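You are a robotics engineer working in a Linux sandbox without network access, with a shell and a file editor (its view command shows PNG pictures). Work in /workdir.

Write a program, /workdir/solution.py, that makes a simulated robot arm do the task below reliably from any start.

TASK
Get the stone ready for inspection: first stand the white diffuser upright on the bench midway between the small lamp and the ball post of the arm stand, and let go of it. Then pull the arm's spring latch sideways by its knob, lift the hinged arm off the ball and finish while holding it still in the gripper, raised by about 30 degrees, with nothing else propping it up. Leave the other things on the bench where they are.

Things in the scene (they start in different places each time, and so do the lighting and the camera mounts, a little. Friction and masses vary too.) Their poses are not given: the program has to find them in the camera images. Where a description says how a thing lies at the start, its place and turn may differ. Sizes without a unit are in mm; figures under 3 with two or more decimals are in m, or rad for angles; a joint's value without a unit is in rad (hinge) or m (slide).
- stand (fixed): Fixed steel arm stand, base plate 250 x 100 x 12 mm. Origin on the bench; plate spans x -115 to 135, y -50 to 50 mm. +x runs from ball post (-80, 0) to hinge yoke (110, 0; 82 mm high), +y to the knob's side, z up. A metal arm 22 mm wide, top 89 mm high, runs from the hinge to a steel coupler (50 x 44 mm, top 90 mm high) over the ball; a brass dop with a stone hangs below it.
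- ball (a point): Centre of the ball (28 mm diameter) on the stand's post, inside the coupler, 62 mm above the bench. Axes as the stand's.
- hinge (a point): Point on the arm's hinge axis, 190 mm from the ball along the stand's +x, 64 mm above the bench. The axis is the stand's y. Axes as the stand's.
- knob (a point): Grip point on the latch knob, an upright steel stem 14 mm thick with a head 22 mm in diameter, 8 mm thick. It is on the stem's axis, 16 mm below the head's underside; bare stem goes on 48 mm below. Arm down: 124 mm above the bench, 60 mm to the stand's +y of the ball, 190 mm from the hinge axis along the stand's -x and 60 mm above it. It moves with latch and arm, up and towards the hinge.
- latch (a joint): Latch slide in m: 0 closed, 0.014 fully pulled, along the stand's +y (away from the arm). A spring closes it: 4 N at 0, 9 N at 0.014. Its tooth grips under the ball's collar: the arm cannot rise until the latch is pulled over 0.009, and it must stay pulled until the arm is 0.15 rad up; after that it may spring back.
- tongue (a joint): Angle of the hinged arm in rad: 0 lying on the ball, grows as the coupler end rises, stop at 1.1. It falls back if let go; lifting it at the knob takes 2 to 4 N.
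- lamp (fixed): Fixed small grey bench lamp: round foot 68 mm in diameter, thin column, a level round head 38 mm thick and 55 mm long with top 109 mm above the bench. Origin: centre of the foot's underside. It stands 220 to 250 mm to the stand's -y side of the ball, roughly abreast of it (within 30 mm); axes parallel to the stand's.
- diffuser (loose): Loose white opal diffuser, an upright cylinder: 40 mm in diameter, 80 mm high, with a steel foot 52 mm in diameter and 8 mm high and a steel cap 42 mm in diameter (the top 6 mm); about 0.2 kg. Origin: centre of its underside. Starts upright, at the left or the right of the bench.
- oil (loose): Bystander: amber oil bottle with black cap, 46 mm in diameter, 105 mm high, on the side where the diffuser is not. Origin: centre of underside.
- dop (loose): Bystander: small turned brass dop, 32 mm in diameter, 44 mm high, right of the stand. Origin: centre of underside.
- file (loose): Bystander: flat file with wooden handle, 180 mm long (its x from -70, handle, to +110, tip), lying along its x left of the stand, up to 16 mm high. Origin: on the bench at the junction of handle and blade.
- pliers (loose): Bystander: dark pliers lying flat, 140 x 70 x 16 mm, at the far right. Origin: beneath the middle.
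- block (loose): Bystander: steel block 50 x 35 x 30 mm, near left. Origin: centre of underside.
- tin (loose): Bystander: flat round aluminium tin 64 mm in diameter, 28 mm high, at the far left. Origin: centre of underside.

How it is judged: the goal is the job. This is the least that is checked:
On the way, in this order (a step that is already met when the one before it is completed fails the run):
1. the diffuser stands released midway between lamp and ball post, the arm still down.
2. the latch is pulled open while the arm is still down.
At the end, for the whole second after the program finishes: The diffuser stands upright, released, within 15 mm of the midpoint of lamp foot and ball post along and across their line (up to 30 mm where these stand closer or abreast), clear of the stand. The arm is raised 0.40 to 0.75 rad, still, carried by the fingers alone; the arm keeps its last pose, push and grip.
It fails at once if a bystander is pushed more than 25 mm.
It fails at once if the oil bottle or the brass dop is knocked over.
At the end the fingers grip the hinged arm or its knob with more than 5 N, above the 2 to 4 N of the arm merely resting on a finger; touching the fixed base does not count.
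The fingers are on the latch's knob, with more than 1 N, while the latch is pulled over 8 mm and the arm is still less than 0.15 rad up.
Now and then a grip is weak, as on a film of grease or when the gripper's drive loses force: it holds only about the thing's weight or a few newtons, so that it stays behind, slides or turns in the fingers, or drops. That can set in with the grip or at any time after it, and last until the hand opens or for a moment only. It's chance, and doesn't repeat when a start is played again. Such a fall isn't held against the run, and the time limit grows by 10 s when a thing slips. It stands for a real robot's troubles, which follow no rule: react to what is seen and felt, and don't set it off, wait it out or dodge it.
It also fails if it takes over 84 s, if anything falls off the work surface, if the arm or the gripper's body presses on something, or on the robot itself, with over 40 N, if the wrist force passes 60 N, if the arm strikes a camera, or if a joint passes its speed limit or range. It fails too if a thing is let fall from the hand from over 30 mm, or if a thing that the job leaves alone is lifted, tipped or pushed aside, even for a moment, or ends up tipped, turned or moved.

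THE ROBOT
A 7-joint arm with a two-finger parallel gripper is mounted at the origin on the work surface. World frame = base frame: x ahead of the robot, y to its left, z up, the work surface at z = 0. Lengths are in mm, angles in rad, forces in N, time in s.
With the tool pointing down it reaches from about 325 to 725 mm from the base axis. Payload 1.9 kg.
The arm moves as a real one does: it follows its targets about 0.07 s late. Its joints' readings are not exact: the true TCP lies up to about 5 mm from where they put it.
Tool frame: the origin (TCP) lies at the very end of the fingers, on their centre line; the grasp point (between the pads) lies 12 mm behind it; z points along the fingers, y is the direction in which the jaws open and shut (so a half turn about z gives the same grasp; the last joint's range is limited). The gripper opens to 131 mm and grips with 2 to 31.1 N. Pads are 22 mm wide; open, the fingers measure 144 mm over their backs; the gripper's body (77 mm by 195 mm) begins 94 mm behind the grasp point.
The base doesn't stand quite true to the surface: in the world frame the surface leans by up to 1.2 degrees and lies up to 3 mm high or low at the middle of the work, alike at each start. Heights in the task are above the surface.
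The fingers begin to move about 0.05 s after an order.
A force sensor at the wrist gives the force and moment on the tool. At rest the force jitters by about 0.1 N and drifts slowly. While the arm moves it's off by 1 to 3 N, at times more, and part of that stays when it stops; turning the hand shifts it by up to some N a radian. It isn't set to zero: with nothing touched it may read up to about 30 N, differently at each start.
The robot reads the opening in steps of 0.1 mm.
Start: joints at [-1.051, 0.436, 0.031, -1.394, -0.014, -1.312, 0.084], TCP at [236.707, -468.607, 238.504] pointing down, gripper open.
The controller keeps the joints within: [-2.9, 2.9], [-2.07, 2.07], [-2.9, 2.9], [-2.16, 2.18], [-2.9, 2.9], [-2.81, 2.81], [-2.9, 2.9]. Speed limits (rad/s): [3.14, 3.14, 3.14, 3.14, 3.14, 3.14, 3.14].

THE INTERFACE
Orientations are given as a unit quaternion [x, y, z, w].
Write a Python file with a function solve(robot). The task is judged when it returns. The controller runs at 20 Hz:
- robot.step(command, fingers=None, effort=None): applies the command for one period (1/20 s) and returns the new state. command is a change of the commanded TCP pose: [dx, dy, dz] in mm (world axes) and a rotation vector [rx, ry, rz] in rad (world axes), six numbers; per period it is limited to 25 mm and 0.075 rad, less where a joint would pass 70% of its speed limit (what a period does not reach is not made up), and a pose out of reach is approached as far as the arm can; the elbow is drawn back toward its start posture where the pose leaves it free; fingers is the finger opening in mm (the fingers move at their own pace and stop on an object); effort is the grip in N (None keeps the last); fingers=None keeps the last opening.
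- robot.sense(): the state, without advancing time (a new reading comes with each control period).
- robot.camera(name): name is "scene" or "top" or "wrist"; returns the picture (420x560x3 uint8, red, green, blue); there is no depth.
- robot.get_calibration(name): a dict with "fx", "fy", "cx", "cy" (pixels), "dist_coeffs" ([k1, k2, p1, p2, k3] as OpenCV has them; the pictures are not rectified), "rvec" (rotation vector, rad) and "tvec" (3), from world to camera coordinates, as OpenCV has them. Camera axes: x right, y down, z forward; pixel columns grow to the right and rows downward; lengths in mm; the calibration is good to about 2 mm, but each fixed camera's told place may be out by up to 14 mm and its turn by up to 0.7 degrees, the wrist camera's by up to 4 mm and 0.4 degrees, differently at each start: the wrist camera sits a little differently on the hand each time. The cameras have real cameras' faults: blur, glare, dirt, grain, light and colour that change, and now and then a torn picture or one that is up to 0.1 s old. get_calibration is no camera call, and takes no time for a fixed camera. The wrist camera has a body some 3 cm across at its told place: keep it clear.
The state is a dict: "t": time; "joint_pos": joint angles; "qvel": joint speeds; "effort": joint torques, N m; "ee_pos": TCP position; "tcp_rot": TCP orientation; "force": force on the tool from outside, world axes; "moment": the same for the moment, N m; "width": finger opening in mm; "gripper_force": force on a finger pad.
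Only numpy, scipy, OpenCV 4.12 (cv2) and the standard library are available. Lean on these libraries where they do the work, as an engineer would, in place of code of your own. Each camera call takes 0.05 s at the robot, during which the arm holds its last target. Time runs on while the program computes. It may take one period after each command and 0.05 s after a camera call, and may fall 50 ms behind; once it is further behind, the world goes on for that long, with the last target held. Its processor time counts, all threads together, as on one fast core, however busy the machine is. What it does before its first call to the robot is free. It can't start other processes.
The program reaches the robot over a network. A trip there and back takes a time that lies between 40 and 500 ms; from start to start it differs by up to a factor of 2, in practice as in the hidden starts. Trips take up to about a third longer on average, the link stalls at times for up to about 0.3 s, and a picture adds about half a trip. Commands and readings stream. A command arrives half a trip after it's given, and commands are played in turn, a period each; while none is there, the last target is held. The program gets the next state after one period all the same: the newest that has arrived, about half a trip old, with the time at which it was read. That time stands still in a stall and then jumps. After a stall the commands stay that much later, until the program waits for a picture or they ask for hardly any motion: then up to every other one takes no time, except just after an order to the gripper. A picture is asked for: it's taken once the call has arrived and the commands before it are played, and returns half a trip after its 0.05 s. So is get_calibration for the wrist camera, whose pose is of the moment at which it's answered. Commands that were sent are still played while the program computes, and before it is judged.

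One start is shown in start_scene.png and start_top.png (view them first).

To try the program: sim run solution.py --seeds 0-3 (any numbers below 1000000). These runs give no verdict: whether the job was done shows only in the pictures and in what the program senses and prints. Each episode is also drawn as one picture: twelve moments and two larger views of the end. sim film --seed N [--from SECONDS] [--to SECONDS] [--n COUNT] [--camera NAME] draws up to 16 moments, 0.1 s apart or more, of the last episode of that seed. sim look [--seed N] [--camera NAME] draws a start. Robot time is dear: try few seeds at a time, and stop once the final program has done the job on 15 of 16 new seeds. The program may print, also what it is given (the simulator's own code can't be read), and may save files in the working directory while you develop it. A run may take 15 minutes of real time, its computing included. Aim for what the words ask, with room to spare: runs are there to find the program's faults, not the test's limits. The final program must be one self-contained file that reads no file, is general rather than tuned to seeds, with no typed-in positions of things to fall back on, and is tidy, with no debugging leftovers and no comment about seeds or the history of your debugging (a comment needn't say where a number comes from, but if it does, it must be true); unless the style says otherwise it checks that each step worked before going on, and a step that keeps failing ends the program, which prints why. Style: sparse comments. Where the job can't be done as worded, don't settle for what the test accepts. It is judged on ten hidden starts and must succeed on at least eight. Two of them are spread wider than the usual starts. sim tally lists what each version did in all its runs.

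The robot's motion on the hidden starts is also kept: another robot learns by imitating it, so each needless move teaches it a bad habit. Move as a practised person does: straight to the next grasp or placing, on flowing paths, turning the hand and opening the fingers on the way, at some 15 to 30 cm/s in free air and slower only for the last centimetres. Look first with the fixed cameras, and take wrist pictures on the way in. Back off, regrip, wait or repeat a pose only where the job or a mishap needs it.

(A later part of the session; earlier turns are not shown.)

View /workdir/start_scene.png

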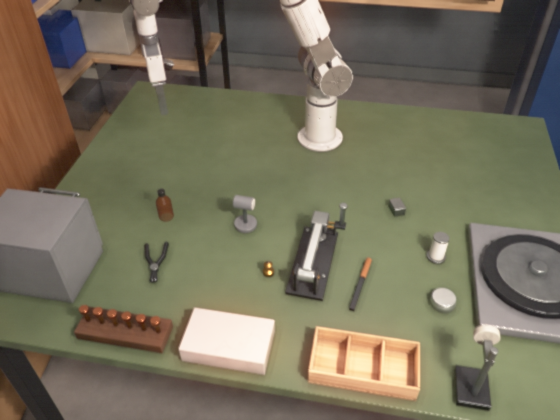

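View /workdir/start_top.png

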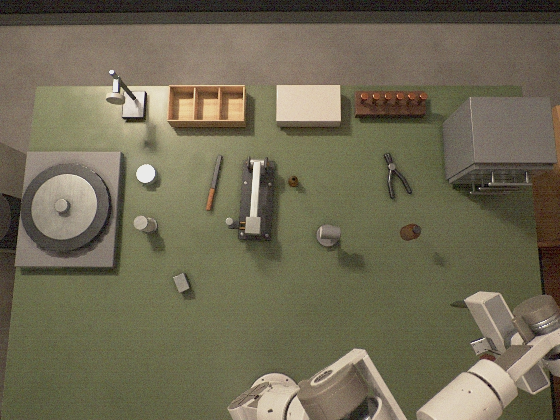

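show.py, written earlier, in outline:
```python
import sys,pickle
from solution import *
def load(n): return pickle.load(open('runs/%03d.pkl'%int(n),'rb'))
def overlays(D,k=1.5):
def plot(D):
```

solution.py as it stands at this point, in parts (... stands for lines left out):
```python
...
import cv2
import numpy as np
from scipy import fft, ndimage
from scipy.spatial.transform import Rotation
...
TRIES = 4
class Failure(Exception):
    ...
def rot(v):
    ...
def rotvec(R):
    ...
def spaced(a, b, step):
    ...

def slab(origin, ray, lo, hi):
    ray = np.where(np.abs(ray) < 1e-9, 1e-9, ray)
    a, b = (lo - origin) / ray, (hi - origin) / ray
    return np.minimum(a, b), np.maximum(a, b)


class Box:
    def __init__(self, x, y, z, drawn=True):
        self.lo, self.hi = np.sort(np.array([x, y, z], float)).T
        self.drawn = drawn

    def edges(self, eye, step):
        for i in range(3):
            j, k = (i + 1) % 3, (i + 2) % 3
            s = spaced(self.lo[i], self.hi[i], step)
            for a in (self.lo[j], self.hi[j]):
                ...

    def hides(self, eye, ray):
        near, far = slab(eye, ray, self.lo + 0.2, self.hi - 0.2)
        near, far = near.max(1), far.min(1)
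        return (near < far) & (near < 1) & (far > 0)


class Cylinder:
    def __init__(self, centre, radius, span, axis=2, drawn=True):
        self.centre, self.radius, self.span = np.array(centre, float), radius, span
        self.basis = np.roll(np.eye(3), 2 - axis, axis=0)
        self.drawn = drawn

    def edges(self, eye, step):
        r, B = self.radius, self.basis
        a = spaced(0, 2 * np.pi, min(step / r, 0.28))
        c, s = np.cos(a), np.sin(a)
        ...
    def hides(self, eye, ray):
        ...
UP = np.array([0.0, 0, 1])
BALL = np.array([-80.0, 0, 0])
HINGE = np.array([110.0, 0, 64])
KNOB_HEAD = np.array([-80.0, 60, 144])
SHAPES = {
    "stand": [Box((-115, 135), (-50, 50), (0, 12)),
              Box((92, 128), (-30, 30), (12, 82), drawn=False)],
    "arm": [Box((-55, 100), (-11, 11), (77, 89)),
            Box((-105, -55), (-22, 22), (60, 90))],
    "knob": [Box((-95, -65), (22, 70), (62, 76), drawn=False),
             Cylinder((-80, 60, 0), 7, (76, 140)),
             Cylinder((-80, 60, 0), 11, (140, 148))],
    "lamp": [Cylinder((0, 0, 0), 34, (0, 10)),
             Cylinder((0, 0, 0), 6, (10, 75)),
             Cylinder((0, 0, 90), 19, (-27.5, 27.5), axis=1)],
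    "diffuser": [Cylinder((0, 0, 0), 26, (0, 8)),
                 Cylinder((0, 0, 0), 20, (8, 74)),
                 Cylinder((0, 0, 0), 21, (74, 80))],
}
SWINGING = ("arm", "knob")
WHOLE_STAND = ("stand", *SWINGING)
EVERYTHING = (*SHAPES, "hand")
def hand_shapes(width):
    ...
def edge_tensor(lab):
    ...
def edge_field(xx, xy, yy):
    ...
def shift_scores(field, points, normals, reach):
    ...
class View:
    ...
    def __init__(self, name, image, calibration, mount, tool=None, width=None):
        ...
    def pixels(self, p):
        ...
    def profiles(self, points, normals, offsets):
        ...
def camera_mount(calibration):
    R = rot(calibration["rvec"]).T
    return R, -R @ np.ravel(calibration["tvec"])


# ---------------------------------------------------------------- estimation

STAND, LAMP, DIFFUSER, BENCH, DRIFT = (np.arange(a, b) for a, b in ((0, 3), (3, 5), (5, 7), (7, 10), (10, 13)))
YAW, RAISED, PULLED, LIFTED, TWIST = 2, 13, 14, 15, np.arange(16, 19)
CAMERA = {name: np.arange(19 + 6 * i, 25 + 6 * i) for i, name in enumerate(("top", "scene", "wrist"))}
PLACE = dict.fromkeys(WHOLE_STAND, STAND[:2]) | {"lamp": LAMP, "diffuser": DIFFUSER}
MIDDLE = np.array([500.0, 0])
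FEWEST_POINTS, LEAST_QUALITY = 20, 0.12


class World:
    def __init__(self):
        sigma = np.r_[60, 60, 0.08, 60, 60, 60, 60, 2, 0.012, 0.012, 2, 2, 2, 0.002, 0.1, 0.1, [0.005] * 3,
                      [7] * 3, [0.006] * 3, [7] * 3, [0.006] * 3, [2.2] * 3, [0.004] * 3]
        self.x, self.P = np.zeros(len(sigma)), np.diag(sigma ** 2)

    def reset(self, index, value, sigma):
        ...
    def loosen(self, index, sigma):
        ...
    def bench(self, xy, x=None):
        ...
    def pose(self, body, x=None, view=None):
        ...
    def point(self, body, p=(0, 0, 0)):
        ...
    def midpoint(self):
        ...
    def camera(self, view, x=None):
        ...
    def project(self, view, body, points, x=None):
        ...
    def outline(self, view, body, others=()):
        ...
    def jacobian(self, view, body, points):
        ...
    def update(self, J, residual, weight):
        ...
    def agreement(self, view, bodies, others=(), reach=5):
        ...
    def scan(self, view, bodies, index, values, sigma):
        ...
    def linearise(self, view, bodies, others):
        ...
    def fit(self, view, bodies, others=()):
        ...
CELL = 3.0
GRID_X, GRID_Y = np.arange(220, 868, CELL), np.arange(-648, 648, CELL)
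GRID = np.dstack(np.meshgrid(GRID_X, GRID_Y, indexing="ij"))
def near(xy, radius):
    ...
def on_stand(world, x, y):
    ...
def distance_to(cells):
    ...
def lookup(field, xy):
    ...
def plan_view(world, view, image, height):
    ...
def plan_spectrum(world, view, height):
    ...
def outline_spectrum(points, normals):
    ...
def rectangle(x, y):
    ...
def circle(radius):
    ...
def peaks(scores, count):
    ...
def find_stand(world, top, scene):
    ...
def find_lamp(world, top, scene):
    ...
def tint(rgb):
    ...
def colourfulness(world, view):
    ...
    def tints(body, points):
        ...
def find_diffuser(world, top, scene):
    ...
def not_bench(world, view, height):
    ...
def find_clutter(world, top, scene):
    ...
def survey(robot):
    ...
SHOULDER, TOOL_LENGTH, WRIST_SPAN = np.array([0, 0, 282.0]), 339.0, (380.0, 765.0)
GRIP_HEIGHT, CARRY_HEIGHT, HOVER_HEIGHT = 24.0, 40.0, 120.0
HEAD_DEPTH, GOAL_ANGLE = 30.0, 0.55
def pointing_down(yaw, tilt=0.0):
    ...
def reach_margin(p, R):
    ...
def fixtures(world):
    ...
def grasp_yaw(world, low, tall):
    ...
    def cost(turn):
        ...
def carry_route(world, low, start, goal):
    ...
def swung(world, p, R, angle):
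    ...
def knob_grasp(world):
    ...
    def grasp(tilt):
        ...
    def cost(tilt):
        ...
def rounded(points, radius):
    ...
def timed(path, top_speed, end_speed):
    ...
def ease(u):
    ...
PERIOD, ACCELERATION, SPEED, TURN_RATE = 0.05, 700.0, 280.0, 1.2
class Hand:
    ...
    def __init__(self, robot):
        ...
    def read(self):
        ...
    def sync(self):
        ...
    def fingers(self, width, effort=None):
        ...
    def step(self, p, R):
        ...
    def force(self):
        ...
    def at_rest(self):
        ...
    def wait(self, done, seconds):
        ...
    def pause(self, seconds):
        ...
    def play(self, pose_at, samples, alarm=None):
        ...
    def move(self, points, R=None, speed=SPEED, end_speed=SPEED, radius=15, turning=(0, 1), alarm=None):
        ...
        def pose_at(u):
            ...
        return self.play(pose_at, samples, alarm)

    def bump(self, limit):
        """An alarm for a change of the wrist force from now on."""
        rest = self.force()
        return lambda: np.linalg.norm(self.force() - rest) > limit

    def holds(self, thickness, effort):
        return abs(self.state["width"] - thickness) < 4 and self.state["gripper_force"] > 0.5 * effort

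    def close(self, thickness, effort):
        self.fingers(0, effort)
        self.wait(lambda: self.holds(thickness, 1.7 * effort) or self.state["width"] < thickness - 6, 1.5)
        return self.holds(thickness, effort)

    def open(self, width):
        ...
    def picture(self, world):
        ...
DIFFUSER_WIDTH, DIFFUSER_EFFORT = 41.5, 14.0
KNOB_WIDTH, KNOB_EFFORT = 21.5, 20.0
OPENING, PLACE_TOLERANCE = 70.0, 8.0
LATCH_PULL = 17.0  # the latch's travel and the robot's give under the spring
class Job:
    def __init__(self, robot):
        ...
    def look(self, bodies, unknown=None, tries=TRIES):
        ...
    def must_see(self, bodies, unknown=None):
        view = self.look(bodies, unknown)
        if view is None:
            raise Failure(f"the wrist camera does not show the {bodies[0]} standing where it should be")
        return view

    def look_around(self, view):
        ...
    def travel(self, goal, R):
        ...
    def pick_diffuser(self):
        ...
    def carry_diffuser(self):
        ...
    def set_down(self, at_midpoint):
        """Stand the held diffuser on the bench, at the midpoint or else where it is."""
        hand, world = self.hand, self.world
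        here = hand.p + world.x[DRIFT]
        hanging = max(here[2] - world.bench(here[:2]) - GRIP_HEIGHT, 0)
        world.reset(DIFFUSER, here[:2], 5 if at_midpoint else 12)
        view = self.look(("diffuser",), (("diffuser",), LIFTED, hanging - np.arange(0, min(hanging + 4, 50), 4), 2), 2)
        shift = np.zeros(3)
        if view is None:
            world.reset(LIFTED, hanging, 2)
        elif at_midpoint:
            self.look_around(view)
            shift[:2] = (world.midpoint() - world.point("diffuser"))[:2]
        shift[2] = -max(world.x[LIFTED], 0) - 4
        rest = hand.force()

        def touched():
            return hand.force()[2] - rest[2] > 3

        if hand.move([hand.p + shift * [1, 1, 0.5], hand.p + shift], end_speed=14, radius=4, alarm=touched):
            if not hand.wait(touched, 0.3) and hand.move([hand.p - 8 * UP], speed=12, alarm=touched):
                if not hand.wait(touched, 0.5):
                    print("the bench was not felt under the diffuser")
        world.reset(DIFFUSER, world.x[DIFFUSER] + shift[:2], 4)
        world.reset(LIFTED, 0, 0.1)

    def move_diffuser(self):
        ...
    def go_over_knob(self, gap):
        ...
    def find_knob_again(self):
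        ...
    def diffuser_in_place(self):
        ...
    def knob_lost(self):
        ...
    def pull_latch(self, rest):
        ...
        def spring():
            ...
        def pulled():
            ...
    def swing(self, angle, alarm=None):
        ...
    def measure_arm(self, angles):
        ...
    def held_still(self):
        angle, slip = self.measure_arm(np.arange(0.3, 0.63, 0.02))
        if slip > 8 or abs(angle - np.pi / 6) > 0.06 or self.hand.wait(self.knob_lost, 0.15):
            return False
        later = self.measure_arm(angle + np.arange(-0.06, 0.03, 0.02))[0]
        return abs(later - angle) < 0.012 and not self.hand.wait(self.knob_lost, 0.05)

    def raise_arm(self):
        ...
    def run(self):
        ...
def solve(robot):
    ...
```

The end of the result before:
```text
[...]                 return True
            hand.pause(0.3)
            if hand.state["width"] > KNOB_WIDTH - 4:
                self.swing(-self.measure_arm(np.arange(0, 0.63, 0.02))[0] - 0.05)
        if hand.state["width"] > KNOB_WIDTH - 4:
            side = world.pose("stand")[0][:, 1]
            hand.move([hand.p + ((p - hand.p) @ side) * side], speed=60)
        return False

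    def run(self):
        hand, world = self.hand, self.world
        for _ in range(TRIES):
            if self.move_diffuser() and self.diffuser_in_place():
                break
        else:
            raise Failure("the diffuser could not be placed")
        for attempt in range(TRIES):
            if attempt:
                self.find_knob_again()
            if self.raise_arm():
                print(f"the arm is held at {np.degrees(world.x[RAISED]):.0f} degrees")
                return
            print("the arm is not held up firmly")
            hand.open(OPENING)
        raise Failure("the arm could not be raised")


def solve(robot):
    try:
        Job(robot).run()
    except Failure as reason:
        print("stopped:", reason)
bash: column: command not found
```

```bash
cd /workdir; python3 - <<'E'
s=open('solution.py').read()
def rep(a,b):
    global s
    assert a in s,a
    s=s.replace(a,b)
rep('''class Cylinder:
    def __init__(self, centre, radius, span, axis=2, drawn=True):''','''class Cylinder:
    drawn = True

    def __init__(self, centre, radius, span, axis=2):''')
rep('''axis=0)
        self.drawn = drawn
''','''axis=0)
''')
rep('''class Box:
''','''class Box:
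    """A box that is not drawn only hides what lies behind it."""

''')
rep('''STAND, LAMP, DIFFUSER, BENCH, DRIFT = (np.arange(a, b) for a, b in ((0, 3), (3, 5), (5, 7), (7, 10), (10, 13)))
YAW, RAISED, PULLED, LIFTED, TWIST = 2, 13, 14, 15, np.arange(16, 19)
CAMERA = {name: np.arange(19 + 6 * i, 25 + 6 * i) for i, name in enumerate(("top", "scene", "wrist"))}
''','''STAND, YAW, LAMP, DIFFUSER = np.r_[0:3], 2, np.r_[3:5], np.r_[5:7]
BENCH = np.r_[7:10]  # height at MIDDLE and the two slopes
DRIFT, TWIST = np.r_[10:13], np.r_[16:19]  # true hand pose less the one read
RAISED, PULLED, LIFTED = 13, 14, 15  # arm angle, latch travel, diffuser above the bench
CAMERA = {"top": np.r_[19:25], "scene": np.r_[25:31], "wrist": np.r_[31:37]}
''')
rep('''        sigma = np.r_[60, 60, 0.08, 60, 60, 60, 60, 2, 0.012, 0.012, 2, 2, 2, 0.002, 0.1, 0.1, [0.005] * 3,
                      [7] * 3, [0.006] * 3, [7] * 3, [0.006] * 3, [2.2] * 3, [0.004] * 3]
''','''        sigma = np.full(37, 60.0)
        sigma[[YAW, RAISED, PULLED, LIFTED]] = 0.08, 0.002, 0.1, 0.1
        sigma[BENCH], sigma[DRIFT], sigma[TWIST] = (2, 0.012, 0.012), 2, 0.005
        sigma[CAMERA["top"]] = sigma[CAMERA["scene"]] = np.repeat((7, 0.006), 3)
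        sigma[CAMERA["wrist"]] = np.repeat((2.2, 0.004), 3)
''')
rep('''    def holds(self, thickness, effort):
        return abs(self.state["width"] - thickness) < 4 and self.state["gripper_force"] > 0.5 * effort''','''    def holds(self, thickness, effort, share=0.5):
        return abs(self.state["width"] - thickness) < 4 and self.state["gripper_force"] > share * effort''')
rep("self.holds(thickness, 1.7 * effort)","self.holds(thickness, effort, 0.85)")
rep('''        view = self.look(("diffuser",), (("diffuser",), LIFTED, hanging - np.arange(0, min(hanging + 4, 50), 4), 2), 2)
''','''        heights = hanging - np.arange(0, min(hanging + 4, 50), 4)  # it may have slid down in the fingers
        view = self.look(("diffuser",), (("diffuser",), LIFTED, heights, 2), tries=2)
''')
rep('''        if view is None:
            raise Failure(f"the wrist camera does not show the {bodies[0]} standing where it should be")''','''        if view is None:
            raise Failure(f"the wrist camera does not show the {bodies[0]} upright where it should be")''')
open('solution.py','w').write(s)
E
awk 'length>120' solution.py; OMP_NUM_THREADS=1 python3 off.py | awk -F']' '{printf "%s%s%s | ", substr($1,1,2),$2,$3} NR%3==0{print ""}' | tr -s ' '; python3 - <<'E'
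from show import *
for n in range(1,15):
    f=load(n)['fits'][-1]; w=World(); w.x=f[5]; R,p=f[7]
    print(n,((w.point('knob',KNOB_HEAD)-p+HEAD_DEPTH*R[:,2])@R).round(1),end='; ')
E
sed -n '/first look/,/the robot$/p' solution.py
```

```text
10 [ 561. 147. -0. 433. -75. 397. -278. h 40.0 | 11 [ 540. -39. -0. 381. -225. 489. -387. h 40.0 | 12 [ 523. 37. -0. 388. -183. 455. -246. h 40.0 | 
13 [581. 110. -0. 446. -94. 400. 419. h 40.0 | 14 [ 528. -10. 0. 506. -252. 493. 419. h 40.0 | 15 [ 578. 184. -0. 440. -31. 473. -291. h 40.0 | 
16 [ 572. 41. -0. 477. -200. 547. 422. h 40.0 | 17 [ 536. 134. -0. 423. -95. 431. -346. h 40.0 | 18 [ 533. -16. -0. 423. -229. 408. -435. h 40.0 | 
19 [ 609. 3. -0. 461. -194. 585. -372. h 40.0 | 20 [ 568. 30. 0. 487. -219. 474. 431. h 40.0 | 21 [ 613. 95. -0. 491. -101. 543. 360. h 40.0 | 
22 [ 566. -56. 0. 503. -284. 468. 281. h 40.0 | 23 [ 553. 162. -0. 435. -40. 492. -419. h 40.0 | 24 [ 539. 99. 0. 464. -134. 442. 290. h 40.0 | 
25 [ 538. -66. -0. 409. -301. 519. 320. h 40.0 | 26 [ 559. -9. 0. 527. -249. 415. -455. h 40.0 | 27 [ 598. -25. -0. 520. -244. 524. -357. h 40.0 | 
28 [ 564. 74. -0. 396. -127. 418. 335. h 40.0 | 29 [ 548. 82. -0. 414. -150. 466. 288. h 40.0 | 30 [ 577. 15. 0. 525. -212. 489. 338. h 40.0 | 
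31 [ 567. 60. -0. 494. -188. 455. -397. h 40.0 | 32 [ 531. 65. -0. 439. -148. 605. -283. h 40.0 | 33 [ 495. -18. -0. 387. -244. 519. 404. h 175.0 | 
34 [ 584. 139. 0. 523. -93. 544. -289. h 40.0 | 35 [ 611. -24. 0. 576. -292. 547. -435. h 40.0 | 36 [ 578. 78. -0. 494. -152. 536. 346. h 40.0 | 
37 [ 609. 82. 0. 547. -162. 496. 386. h 40.0 | 38 [ 602. 89. 0. 567. -163. 429. -274. h 40.0 | 39 [ 593. 76. -0. 492. -140. 557. 345. h 40.0 | 
40 [ 558. 66. -0. 435. -129. 488. -334. h 40.0 | 41 [ 629. 62. 0. 618. -184. 529. 282. h 40.0 | 42 [ 615. 7. 0. 535. -223. 486. 286. h 40.0 | 
43 [ 578. 3. 0. 553. -250. 395. -326. h 40.0 | 44 [ 527. 106. 0. 494. -136. 576. 339. h 60.0 | 45 [ 596. 70. 0. 561. -166. 474. 429. h 40.0 | 
46 [ 619. 31. 0. 582. -221. 388. -397. h 40.0 | 47 [ 524. 13. -0. 418. -209. 401. -356. h 40.0 | 48 [ 499. 31. 0. 455. -200. 421. -390. h 40.0 | 
49 [ 514. 87. 0. 461. -168. 368. -318. h 40.0 | 50 [ 582. 101. 0. 557. -146. 369. 381. h 40.0 | 51 [ 511. 15. -0. 410. -216. 415. 292. h 40.0 | 
52 [ 546. 151. -0. 411. -38. 535. -393. h 40.0 | 53 [ 554. 185. 0. 513. -64. 440. -258. h 40.0 | 54 [ 554. 79. 0. 463. -162. 576. -370. h 40.0 | 
55 [ 520. 22. -0. 404. -189. 561. 304. h 40.0 | 56 [ 600. -59. 0. 556. -309. 457. 266. h 40.0 | 57 [ 588. 105. -0. 479. -130. 458. -331. h 40.0 | 
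58 [ 501. 31. -0. 400. -200. 537. -262. h 40.0 | 59 [ 525. 68. -0. 410. -170. 419. -439. h 40.0 | 60 [ 559. 86. 0. 569. -154. 591. 368. h 40.0 | 
61 [555. 195. 0. 501. -33. 477. 408. h 40.0 | 62 [ 500. 87. -0. 406. -125. 584. 387. h 40.0 | 63 [ 567. 9. 0. 470. -235. 383. 296. h 40.0 | 
64 [ 583. 68. -0. 497. -170. 453. 341. h 40.0 | 65 [ 508. 79. -0. 419. -140. 520. 330. h 40.0 | 66 [ 560. -18. 0. 495. -248. 393. 430. h 40.0 | 
67 [ 575. -20. -0. 473. -246. 445. -354. h 40.0 | 68 [ 574. 29. 0. 540. -204. 480. -331. h 40.0 | 69 [565. 142. 0. 516. -91. 477. 380. h 40.0 | 
1 [-3.5  0.2  3.6]; 2 [-2.3  0.3  3.5]; 3 [-2.5  0.8  2.5]; 4 [-2.6  0.5  2.3]; 5 [-2.   0.8  0.4]; 6 [-0.5  0.3 -1.1]; 7 [-1.2  0.5  1.4]; 8 [-2.5  0.7  4. ]; 9 [-0.6  0.5  1. ]; 10 [-0.3  0.5 -1.4]; 11 [ 4.5 -0.  83.3]; 12 [-1.6  0.5  0.5]; 13 [-2.3  0.3 -1. ]; 14 [-0.4  0.3 -2.1]; # ---------------------------------------------------------------- first look

CELL = 3.0
GRID_X, GRID_Y = np.arange(220, 868, CELL), np.arange(-648, 648, CELL)
GRID = np.dstack(np.meshgrid(GRID_X, GRID_Y, indexing="ij"))


def near(xy, radius):
    return np.hypot(GRID_X[:, None] - xy[0], GRID_Y - xy[1]) < radius


def on_stand(world, x, y):
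    R, t = world.pose("stand")
    u, v = np.moveaxis((GRID - t[:2]) @ R[:2, :2], 2, 0)
    return (u > x[0]) & (u < x[1]) & (v > y[0]) & (v < y[1])


def distance_to(cells):
    return cv2.distanceTransform((~cells).astype(np.uint8), cv2.DIST_L2, 5) * CELL


def lookup(field, xy):
    return ndimage.map_coordinates(field, np.moveaxis((xy - GRID[0, 0]) / CELL, -1, 0), order=1, mode="nearest")


def plan_view(world, view, image, height):
    """The image redrawn on a level plane; rows run along x and columns along y."""
    R, t = world.camera(view)
    xy = GRID.reshape(-1, 2)
    uv = view.pixels((np.c_[xy, world.bench(xy) + height] - t) @ R)
    return cv2.remap(image, uv.reshape(GRID.shape).astype(np.float32), None, cv2.INTER_LINEAR,
                     borderMode=cv2.BORDER_REPLICATE)


def plan_spectrum(world, view, height):
    field = edge_field(*edge_tensor(plan_view(world, view, view.lab, height)))
    return fft.fft2(field[..., 0] + 1j * field[..., 1])


def outline_spectrum(points, normals):
    """Times a plan spectrum, this gives a level outline's edge agreement at every cell."""
    kernel = np.zeros(GRID.shape[:2], np.complex64)
    np.add.at(kernel, tuple(np.rint(points / CELL).astype(int).T), (normals @ [1j, 1]) ** 2 / len(points))
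    return fft.fft2(kernel).conj()


def rectangle(x, y):
    xs, ys = spaced(*x, CELL), spaced(*y, CELL)
    points = np.vstack([np.c_[xs, 0 * xs + b] for b in y] + [np.c_[0 * ys + a, ys] for a in x])
    return points, np.repeat([[0.0, 1], [1, 0]], [2 * len(xs), 2 * len(ys)], axis=0)


def circle(radius):
    a = spaced(0, 2 * np.pi, CELL / radius)
    normals = np.c_[np.cos(a), np.sin(a)]
    return radius * normals, normals


def peaks(scores, count):
    top = np.flatnonzero(scores == ndimage.maximum_filter(scores, 13))
    return GRID.reshape(-1, 2)[top[np.argsort(-scores.flat[top])[:count]]]


def find_stand(world, top, scene):
    low, high = (plan_spectrum(world, top, z) for z in (12, 89))
    plate = rectangle((-115, 135), (-50, 50))
    arm = [np.vstack(a) for a in zip(rectangle((-55, 100), (-11, 11)), rectangle((-105, -55), (-22, 22)))]
    best = -np.inf
    for yaw in np.arange(-0.77, 0.78, 0.07):
        R = rot([0, 0, yaw])[:2, :2].T
        scores = fft.ifft2(sum(f * outline_spectrum(p @ R, n @ R) for f, (p, n) in ((low, plate), (high, arm)))).real
        if scores.max() > best:
            best, world.x[STAND] = scores.max(), np.r_[GRID.reshape(-1, 2)[scores.argmax()], yaw]
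    world.reset(STAND[:2], world.x[STAND[:2]], 15)
    return all(world.fit(v, WHOLE_STAND) for v in (top, scene))


def find_lamp(world, top, scene):
    world.reset(LAMP, world.point("stand", BALL + [0, -235, 0])[:2], 20)
    return any([world.fit(v, ("lamp",)) for v in (scene, top)])


def tint(rgb):
    logs = np.log(rgb + np.float32(8))
    return logs[..., ::2] - logs[..., 1:2]


def colourfulness(world, view):
    """How far from the bare metal arm's grey the picture is where the diffuser is supposed."""
    def tints(body, points):
        at = world.project(view, body, np.array(points, float))[None].astype(np.float32)
        return tint(cv2.remap(view.rgb, at, None, cv2.INTER_LINEAR)[0])

    grey = np.median(tints("arm", [(x, 0, 89) for x in range(-90, 90, 15)]), axis=0)
    side = tints("diffuser", [(0, y, z) for y in (-8, 0, 8) for z in range(5, 80, 12)])
    return np.linalg.norm(side - grey, axis=1).mean()


def find_diffuser(world, top, scene):
    scores = 0
    for view in (top, scene):
        rims = sum(plan_spectrum(world, view, z) * outline_spectrum(*circle(r)) for z, r in ((80, 21), (6, 26)))
        scores = scores + ndimage.maximum_filter(fft.ifft2(rims).real, 5)
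    scores = ndimage.gaussian_filter(scores, 1)
    taken = on_stand(world, (-130, 150), (-65, 65)) | near(world.x[LAMP], 45)
    scores[taken | near((0, 0), 300) | ~near((0, 0), 760)] = -1
    ranked = []
    for xy in peaks(scores, 8):
        world.x[DIFFUSER] = xy
        score = sum(world.agreement(v, ("diffuser",), ("lamp",)) - 1.5 * colourfulness(world, v) for v in (top, scene))
        ranked.append((score, *xy))
    world.reset(DIFFUSER, max(ranked)[1:], 10)
    return max(ranked)[0] > 0.55 and any([world.fit(v, ("diffuser",), ("lamp",)) for v in (scene, top)])


def not_bench(world, view, height):
    tints = tint(cv2.blur(plan_view(world, view, view.rgb, height), (3, 3)))
    bench = np.median(tints[:140:4, 60:-60:4], axis=(0, 1))
    return np.linalg.norm(tints - bench, axis=2) > 0.55 * np.linalg.norm(bench)


def find_clutter(world, top, scene):
    """Cells under the other things on the bench, and those under things that reach the gripper's body."""
    seen = {z: [not_bench(world, v, z) for v in (top, scene)] for z in (8, 26, 125)}
    core = ndimage.binary_opening(np.logical_and(*seen[8]) | np.logical_and(*seen[26]), np.ones((3, 3)))
    low = core | ((distance_to(core) < 15) & seen[26][0])
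    low &= ~(near(world.x[DIFFUSER], 45) | near(world.x[LAMP], 50) | on_stand(world, (-135, 155), (-70, 80)))
    labels, count = ndimage.label(core)
    high = ndimage.binary_dilation(np.logical_and(*seen[125]), iterations=2)
    share = ndimage.mean(high, labels, np.arange(count + 1))
    return low, low & core & (share[labels] > 0.85)


def survey(robot):
    """Find everything with the fixed cameras; returns the world and its low and tall clutter."""
    for _ in range(TRIES):
        calibrations = {name: robot.get_calibration(name) for name in ("top", "scene")}
        views = [View(name, robot.camera(name), c, camera_mount(c)) for name, c in calibrations.items()]
        world = World()
        for missing, find in (("stand", find_stand), ("lamp", find_lamp), ("diffuser", find_diffuser)):
            if not find(world, *views):
                break
        else:
            return world, *find_clutter(world, *views)
    raise Failure(f"the fixed cameras do not show the {missing}")


# ---------------------------------------------------------------- planning

SHOULDER, TOOL_LENGTH, WRIST_SPAN = np.array([0, 0, 282.0]), 339.0, (380.0, 765.0)
GRIP_HEIGHT, CARRY_HEIGHT, HOVER_HEIGHT = 24.0, 40.0, 120.0
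HEAD_DEPTH, GOAL_ANGLE = 30.0, 0.55


def pointing_down(yaw, tilt=0.0):
    return rot([0, 0, yaw]) @ rot([0, tilt, 0]) @ np.diag([1.0, -1, -1])


def reach_margin(p, R):
    span = np.linalg.norm(p - TOOL_LENGTH * R[:, 2] - SHOULDER, axis=-1)
    return np.minimum(span - WRIST_SPAN[0], WRIST_SPAN[1] - span)


def fixtures(world):
    """Cells under the lamp and the upper parts of the stand."""
    return (on_stand(world, (-105, 135), (-25, 25)) | on_stand(world, (-95, -65), (0, 72))
            | near(world.x[LAMP], 36))


def grasp_yaw(world, low, tall):
    """The turn of the hand, near the stand's, that keeps fingers and body clear of the neighbours."""
    fingers = np.array([(x, y) for x in (-11, 11) for y in (-44, -33, 33, 44)])
    body = np.vstack([rectangle((-39, 39), (-98, 98))[0], [(85, -16)]])
    low = distance_to(low | fixtures(world))
    tall = distance_to(tall | near(world.point("knob", KNOB_HEAD)[:2], 14))

    def cost(turn):
        R = rot([0, 0, world.x[YAW] + turn])[:2, :2].T
        gaps = [lookup(f, world.x[DIFFUSER] + p @ R).min() for f, p in ((low, fingers), (tall, body))]
        return 6 * abs(turn) + sum(max(22 - gap, 0) for gap in gaps)

    return world.x[YAW] + min(np.linspace(-1.4, 1.4, 29), key=cost)


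def carry_route(world, low, start, goal):
    """A short, low curve round the things on the bench, and its height; over them if there is no room."""
    u = np.linspace(0, 1, 40)[:, None]
    chord = goal - start
    across = np.array([-chord[1], chord[0]]) / np.linalg.norm(chord)
    handles = [np.array([start + a * chord + b * across for a in along for b in np.linspace(-210, 210, 15)])
               for along in ((0.0, 0.3, 0.6), (0.4, 0.7, 1.0))]
    curves = ((1 - u) ** 3 * start + u ** 3 * goal + 3 * u * (1 - u) ** 2 * handles[0][:, None, None]
              + 3 * u * u * (1 - u) * handles[1][None, :, None]).reshape(-1, len(u), 2)
    reach = reach_margin(np.insert(curves, 2, GRIP_HEIGHT + CARRY_HEIGHT, axis=2), pointing_down(0))
    fixed, loose, plate = (lookup(distance_to(cells), curves) - radius for cells, radius in
                           ((fixtures(world), 24), (low, 26), (on_stand(world, (-115, 135), (-50, 50)), 26)))
    legs = np.diff(curves, axis=1)
    cost = np.linalg.norm(legs, axis=2).sum(1) + 2 * np.linalg.norm(np.diff(legs, axis=1), axis=2).sum(1)
    for gap, wanted, weight in ((fixed, 35, 4), (loose, 30, 2), (plate, 20, 0.5), (reach, 15, 4)):
        cost += weight * (np.maximum(wanted - gap, 0) ** 2).mean(1)
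    free = (fixed.min(1) > min(15, fixed[0, 0] - 2)) & (reach.min(1) > min(0, reach[0, -1] - 2))
    if not free.any():
        return start + u * chord, 175.0
    best = np.where(free, cost, np.inf).argmin()
    return curves[best], CARRY_HEIGHT + (0 if loose[best, 4:].min() > 5 else 20)


def swung(world, p, R, angle):
    """A hand pose carried round the hinge with the arm."""
    turn, hinge = rot(angle * world.pose("stand")[0][:, 1]), world.point("stand", HINGE)
    return hinge + turn @ (p - hinge), turn @ R


def knob_grasp(world):
    """The hand on the knob's head, leaning so that the whole lift is within reach."""
    head, rise = world.point("knob", KNOB_HEAD), GOAL_ANGLE - world.x[RAISED]

    def grasp(tilt):
        R = pointing_down(world.x[YAW], tilt + world.x[RAISED])
        return head + HEAD_DEPTH * R[:, 2], R

    def cost(tilt):
        margin = min(reach_margin(*swung(world, *grasp(tilt), a)) for a in (0, rise))
        return abs(tilt + 0.2) + max(25 - margin, 0) / 20

    return grasp(min(np.linspace(-0.6, 0, 13), key=cost))


def rounded(points, radius):
    """A polyline sampled about every millimetre, with its corners rounded."""
    points = np.array(points)
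    s = np.r_[0, np.cumsum(np.linalg.norm(np.diff(points, axis=0), axis=1))]
    at = np.linspace(0, s[-1], int(s[-1]) + 3)
    path = np.column_stack([np.interp(at, s, c) for c in points.T])
    pad = int(4 * radius) + 1
    padded = np.pad(path, ((pad, pad), (0, 0)), mode="reflect", reflect_type="odd")
    return ndimage.gaussian_filter1d(padded, radius, axis=0)[pad:-pad]


def timed(path, top_speed, end_speed):
    """Fractions of a path to have covered at each period, easing off in bends and near the end."""
    legs = np.diff(path, axis=0)
    ds = np.linalg.norm(legs, axis=1) + 1e-6
    curvature = np.linalg.norm(np.diff(legs / ds[:, None], axis=0), axis=1) / ds[1:]
    left = ds.sum() - np.cumsum(ds)[:-1]
    limit = np.minimum(np.sqrt(1.5 * ACCELERATION / (curvature + 1e-6)), end_speed + 5 * np.maximum(left - 8, 0))
    v = np.r_[0, np.minimum(limit, top_speed), 0]
    for i in range(len(ds)):
        v[i + 1] = min(v[i + 1], (v[i] ** 2 + 2 * ACCELERATION * ds[i]) ** 0.5)
    for i in reversed(range(len(ds))):
        v[i] = min(v[i], (v[i + 1] ** 2 + 2 * ACCELERATION * ds[i]) ** 0.5)
    t = np.r_[0, np.cumsum(2 * ds / (v[1:] + v[:-1]))]
    fractions = np.interp(np.linspace(0, t[-1], int(t[-1] / PERIOD) + 2), t, np.linspace(0, 1, len(t)))
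    return np.convolve(np.r_[0, fractions, 1, 1], np.ones(3) / 3, "valid")


def ease(u):
    u = np.clip(u, 0, 1)
    return u * u * (3 - 2 * u)


# ---------------------------------------------------------------- the robot
```

```bash
cd /workdir; sed -i 's/if slip > 8 or/if slip > 9 or/' solution.py; sim run solution.py --seeds 1000-1003; sim run solution.py --seeds 1004-1007
```

```text
seed 1000: ran (20.47 s, 1.32 s of it while the program computed)
  peaks (forces smoothed over 0.04 s; joint_speed as a share of its limit): {'wrist_N': 13.53, 'joint_speed': 0.31}
  printed:
    the diffuser stands 4 mm from the midpoint
    the arm is held at 30 degrees
seed 1001: ran (18.06 s, 1.23 s of it while the program computed)
  peaks (forces smoothed over 0.04 s; joint_speed as a share of its limit): {'wrist_N': 11.46, 'joint_speed': 0.29}
  printed:
    the diffuser stands 3 mm from the midpoint
    the arm is held at 30 degrees
seed 1002: ran (18.07 s, 1.21 s of it while the program computed)
  peaks (forces smoothed over 0.04 s; joint_speed as a share of its limit): {'wrist_N': 18.24, 'joint_speed': 0.31}
  printed:
    the diffuser stands 3 mm from the midpoint
    the arm is held at 30 degrees
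seed 1003: ran (20.96 s, 1.26 s of it while the program computed)
  peaks (forces smoothed over 0.04 s; joint_speed as a share of its limit): {'wrist_N': 15.89, 'joint_speed': 0.29}
  printed:
    the diffuser stands 4 mm from the midpoint
    the arm is held at 30 degrees
seed 1000 drawn, picture: /workdir/pics/film_28_1000.png
seed 1001 drawn, picture: /workdir/pics/film_28_1001.png
seed 1002 drawn, picture: /workdir/pics/film_28_1002.png
seed 1003 drawn, picture: /workdir/pics/film_28_1003.png
4 run
seed 1004: ran (18.57 s, 1.79 s of it while the program computed)
  peaks (forces smoothed over 0.04 s; joint_speed as a share of its limit): {'wrist_N': 19.63, 'joint_speed': 0.29}
  printed:
    the diffuser stands 2 mm from the midpoint
    the arm is held at 30 degrees
seed 1005: ran (18.22 s, 1.34 s of it while the program computed)
  peaks (forces smoothed over 0.04 s; joint_speed as a share of its limit): {'wrist_N': 21.34, 'joint_speed': 0.3}
  printed:
    the diffuser stands 3 mm from the midpoint
    the arm is held at 30 degrees
seed 1006: ran (28.89 s, 2.42 s of it while the program computed)
  peaks (forces smoothed over 0.04 s; joint_speed as a share of its limit): {'wrist_N': 21.75, 'joint_speed': 0.3}
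  printed:
    the diffuser stands 3 mm from the midpoint
    the arm is not held up firmly
    the arm is held at 31 degrees
seed 1007: ran (18.36 s, 1.51 s of it while the program computed)
  peaks (forces smoothed over 0.04 s; joint_speed as a share of its limit): {'wrist_N': 14.64, 'joint_speed': 0.36}
  printed:
    the diffuser stands 2 mm from the midpoint
    the arm is held at 30 degrees
seed 1004 drawn, picture: /workdir/pics/film_32_1004.png
seed 1005 drawn, picture: /workdir/pics/film_32_1005.png
seed 1006 drawn, picture: /workdir/pics/film_32_1006.png
seed 1007 drawn, picture: /workdir/pics/film_32_1007.png
4 run
```

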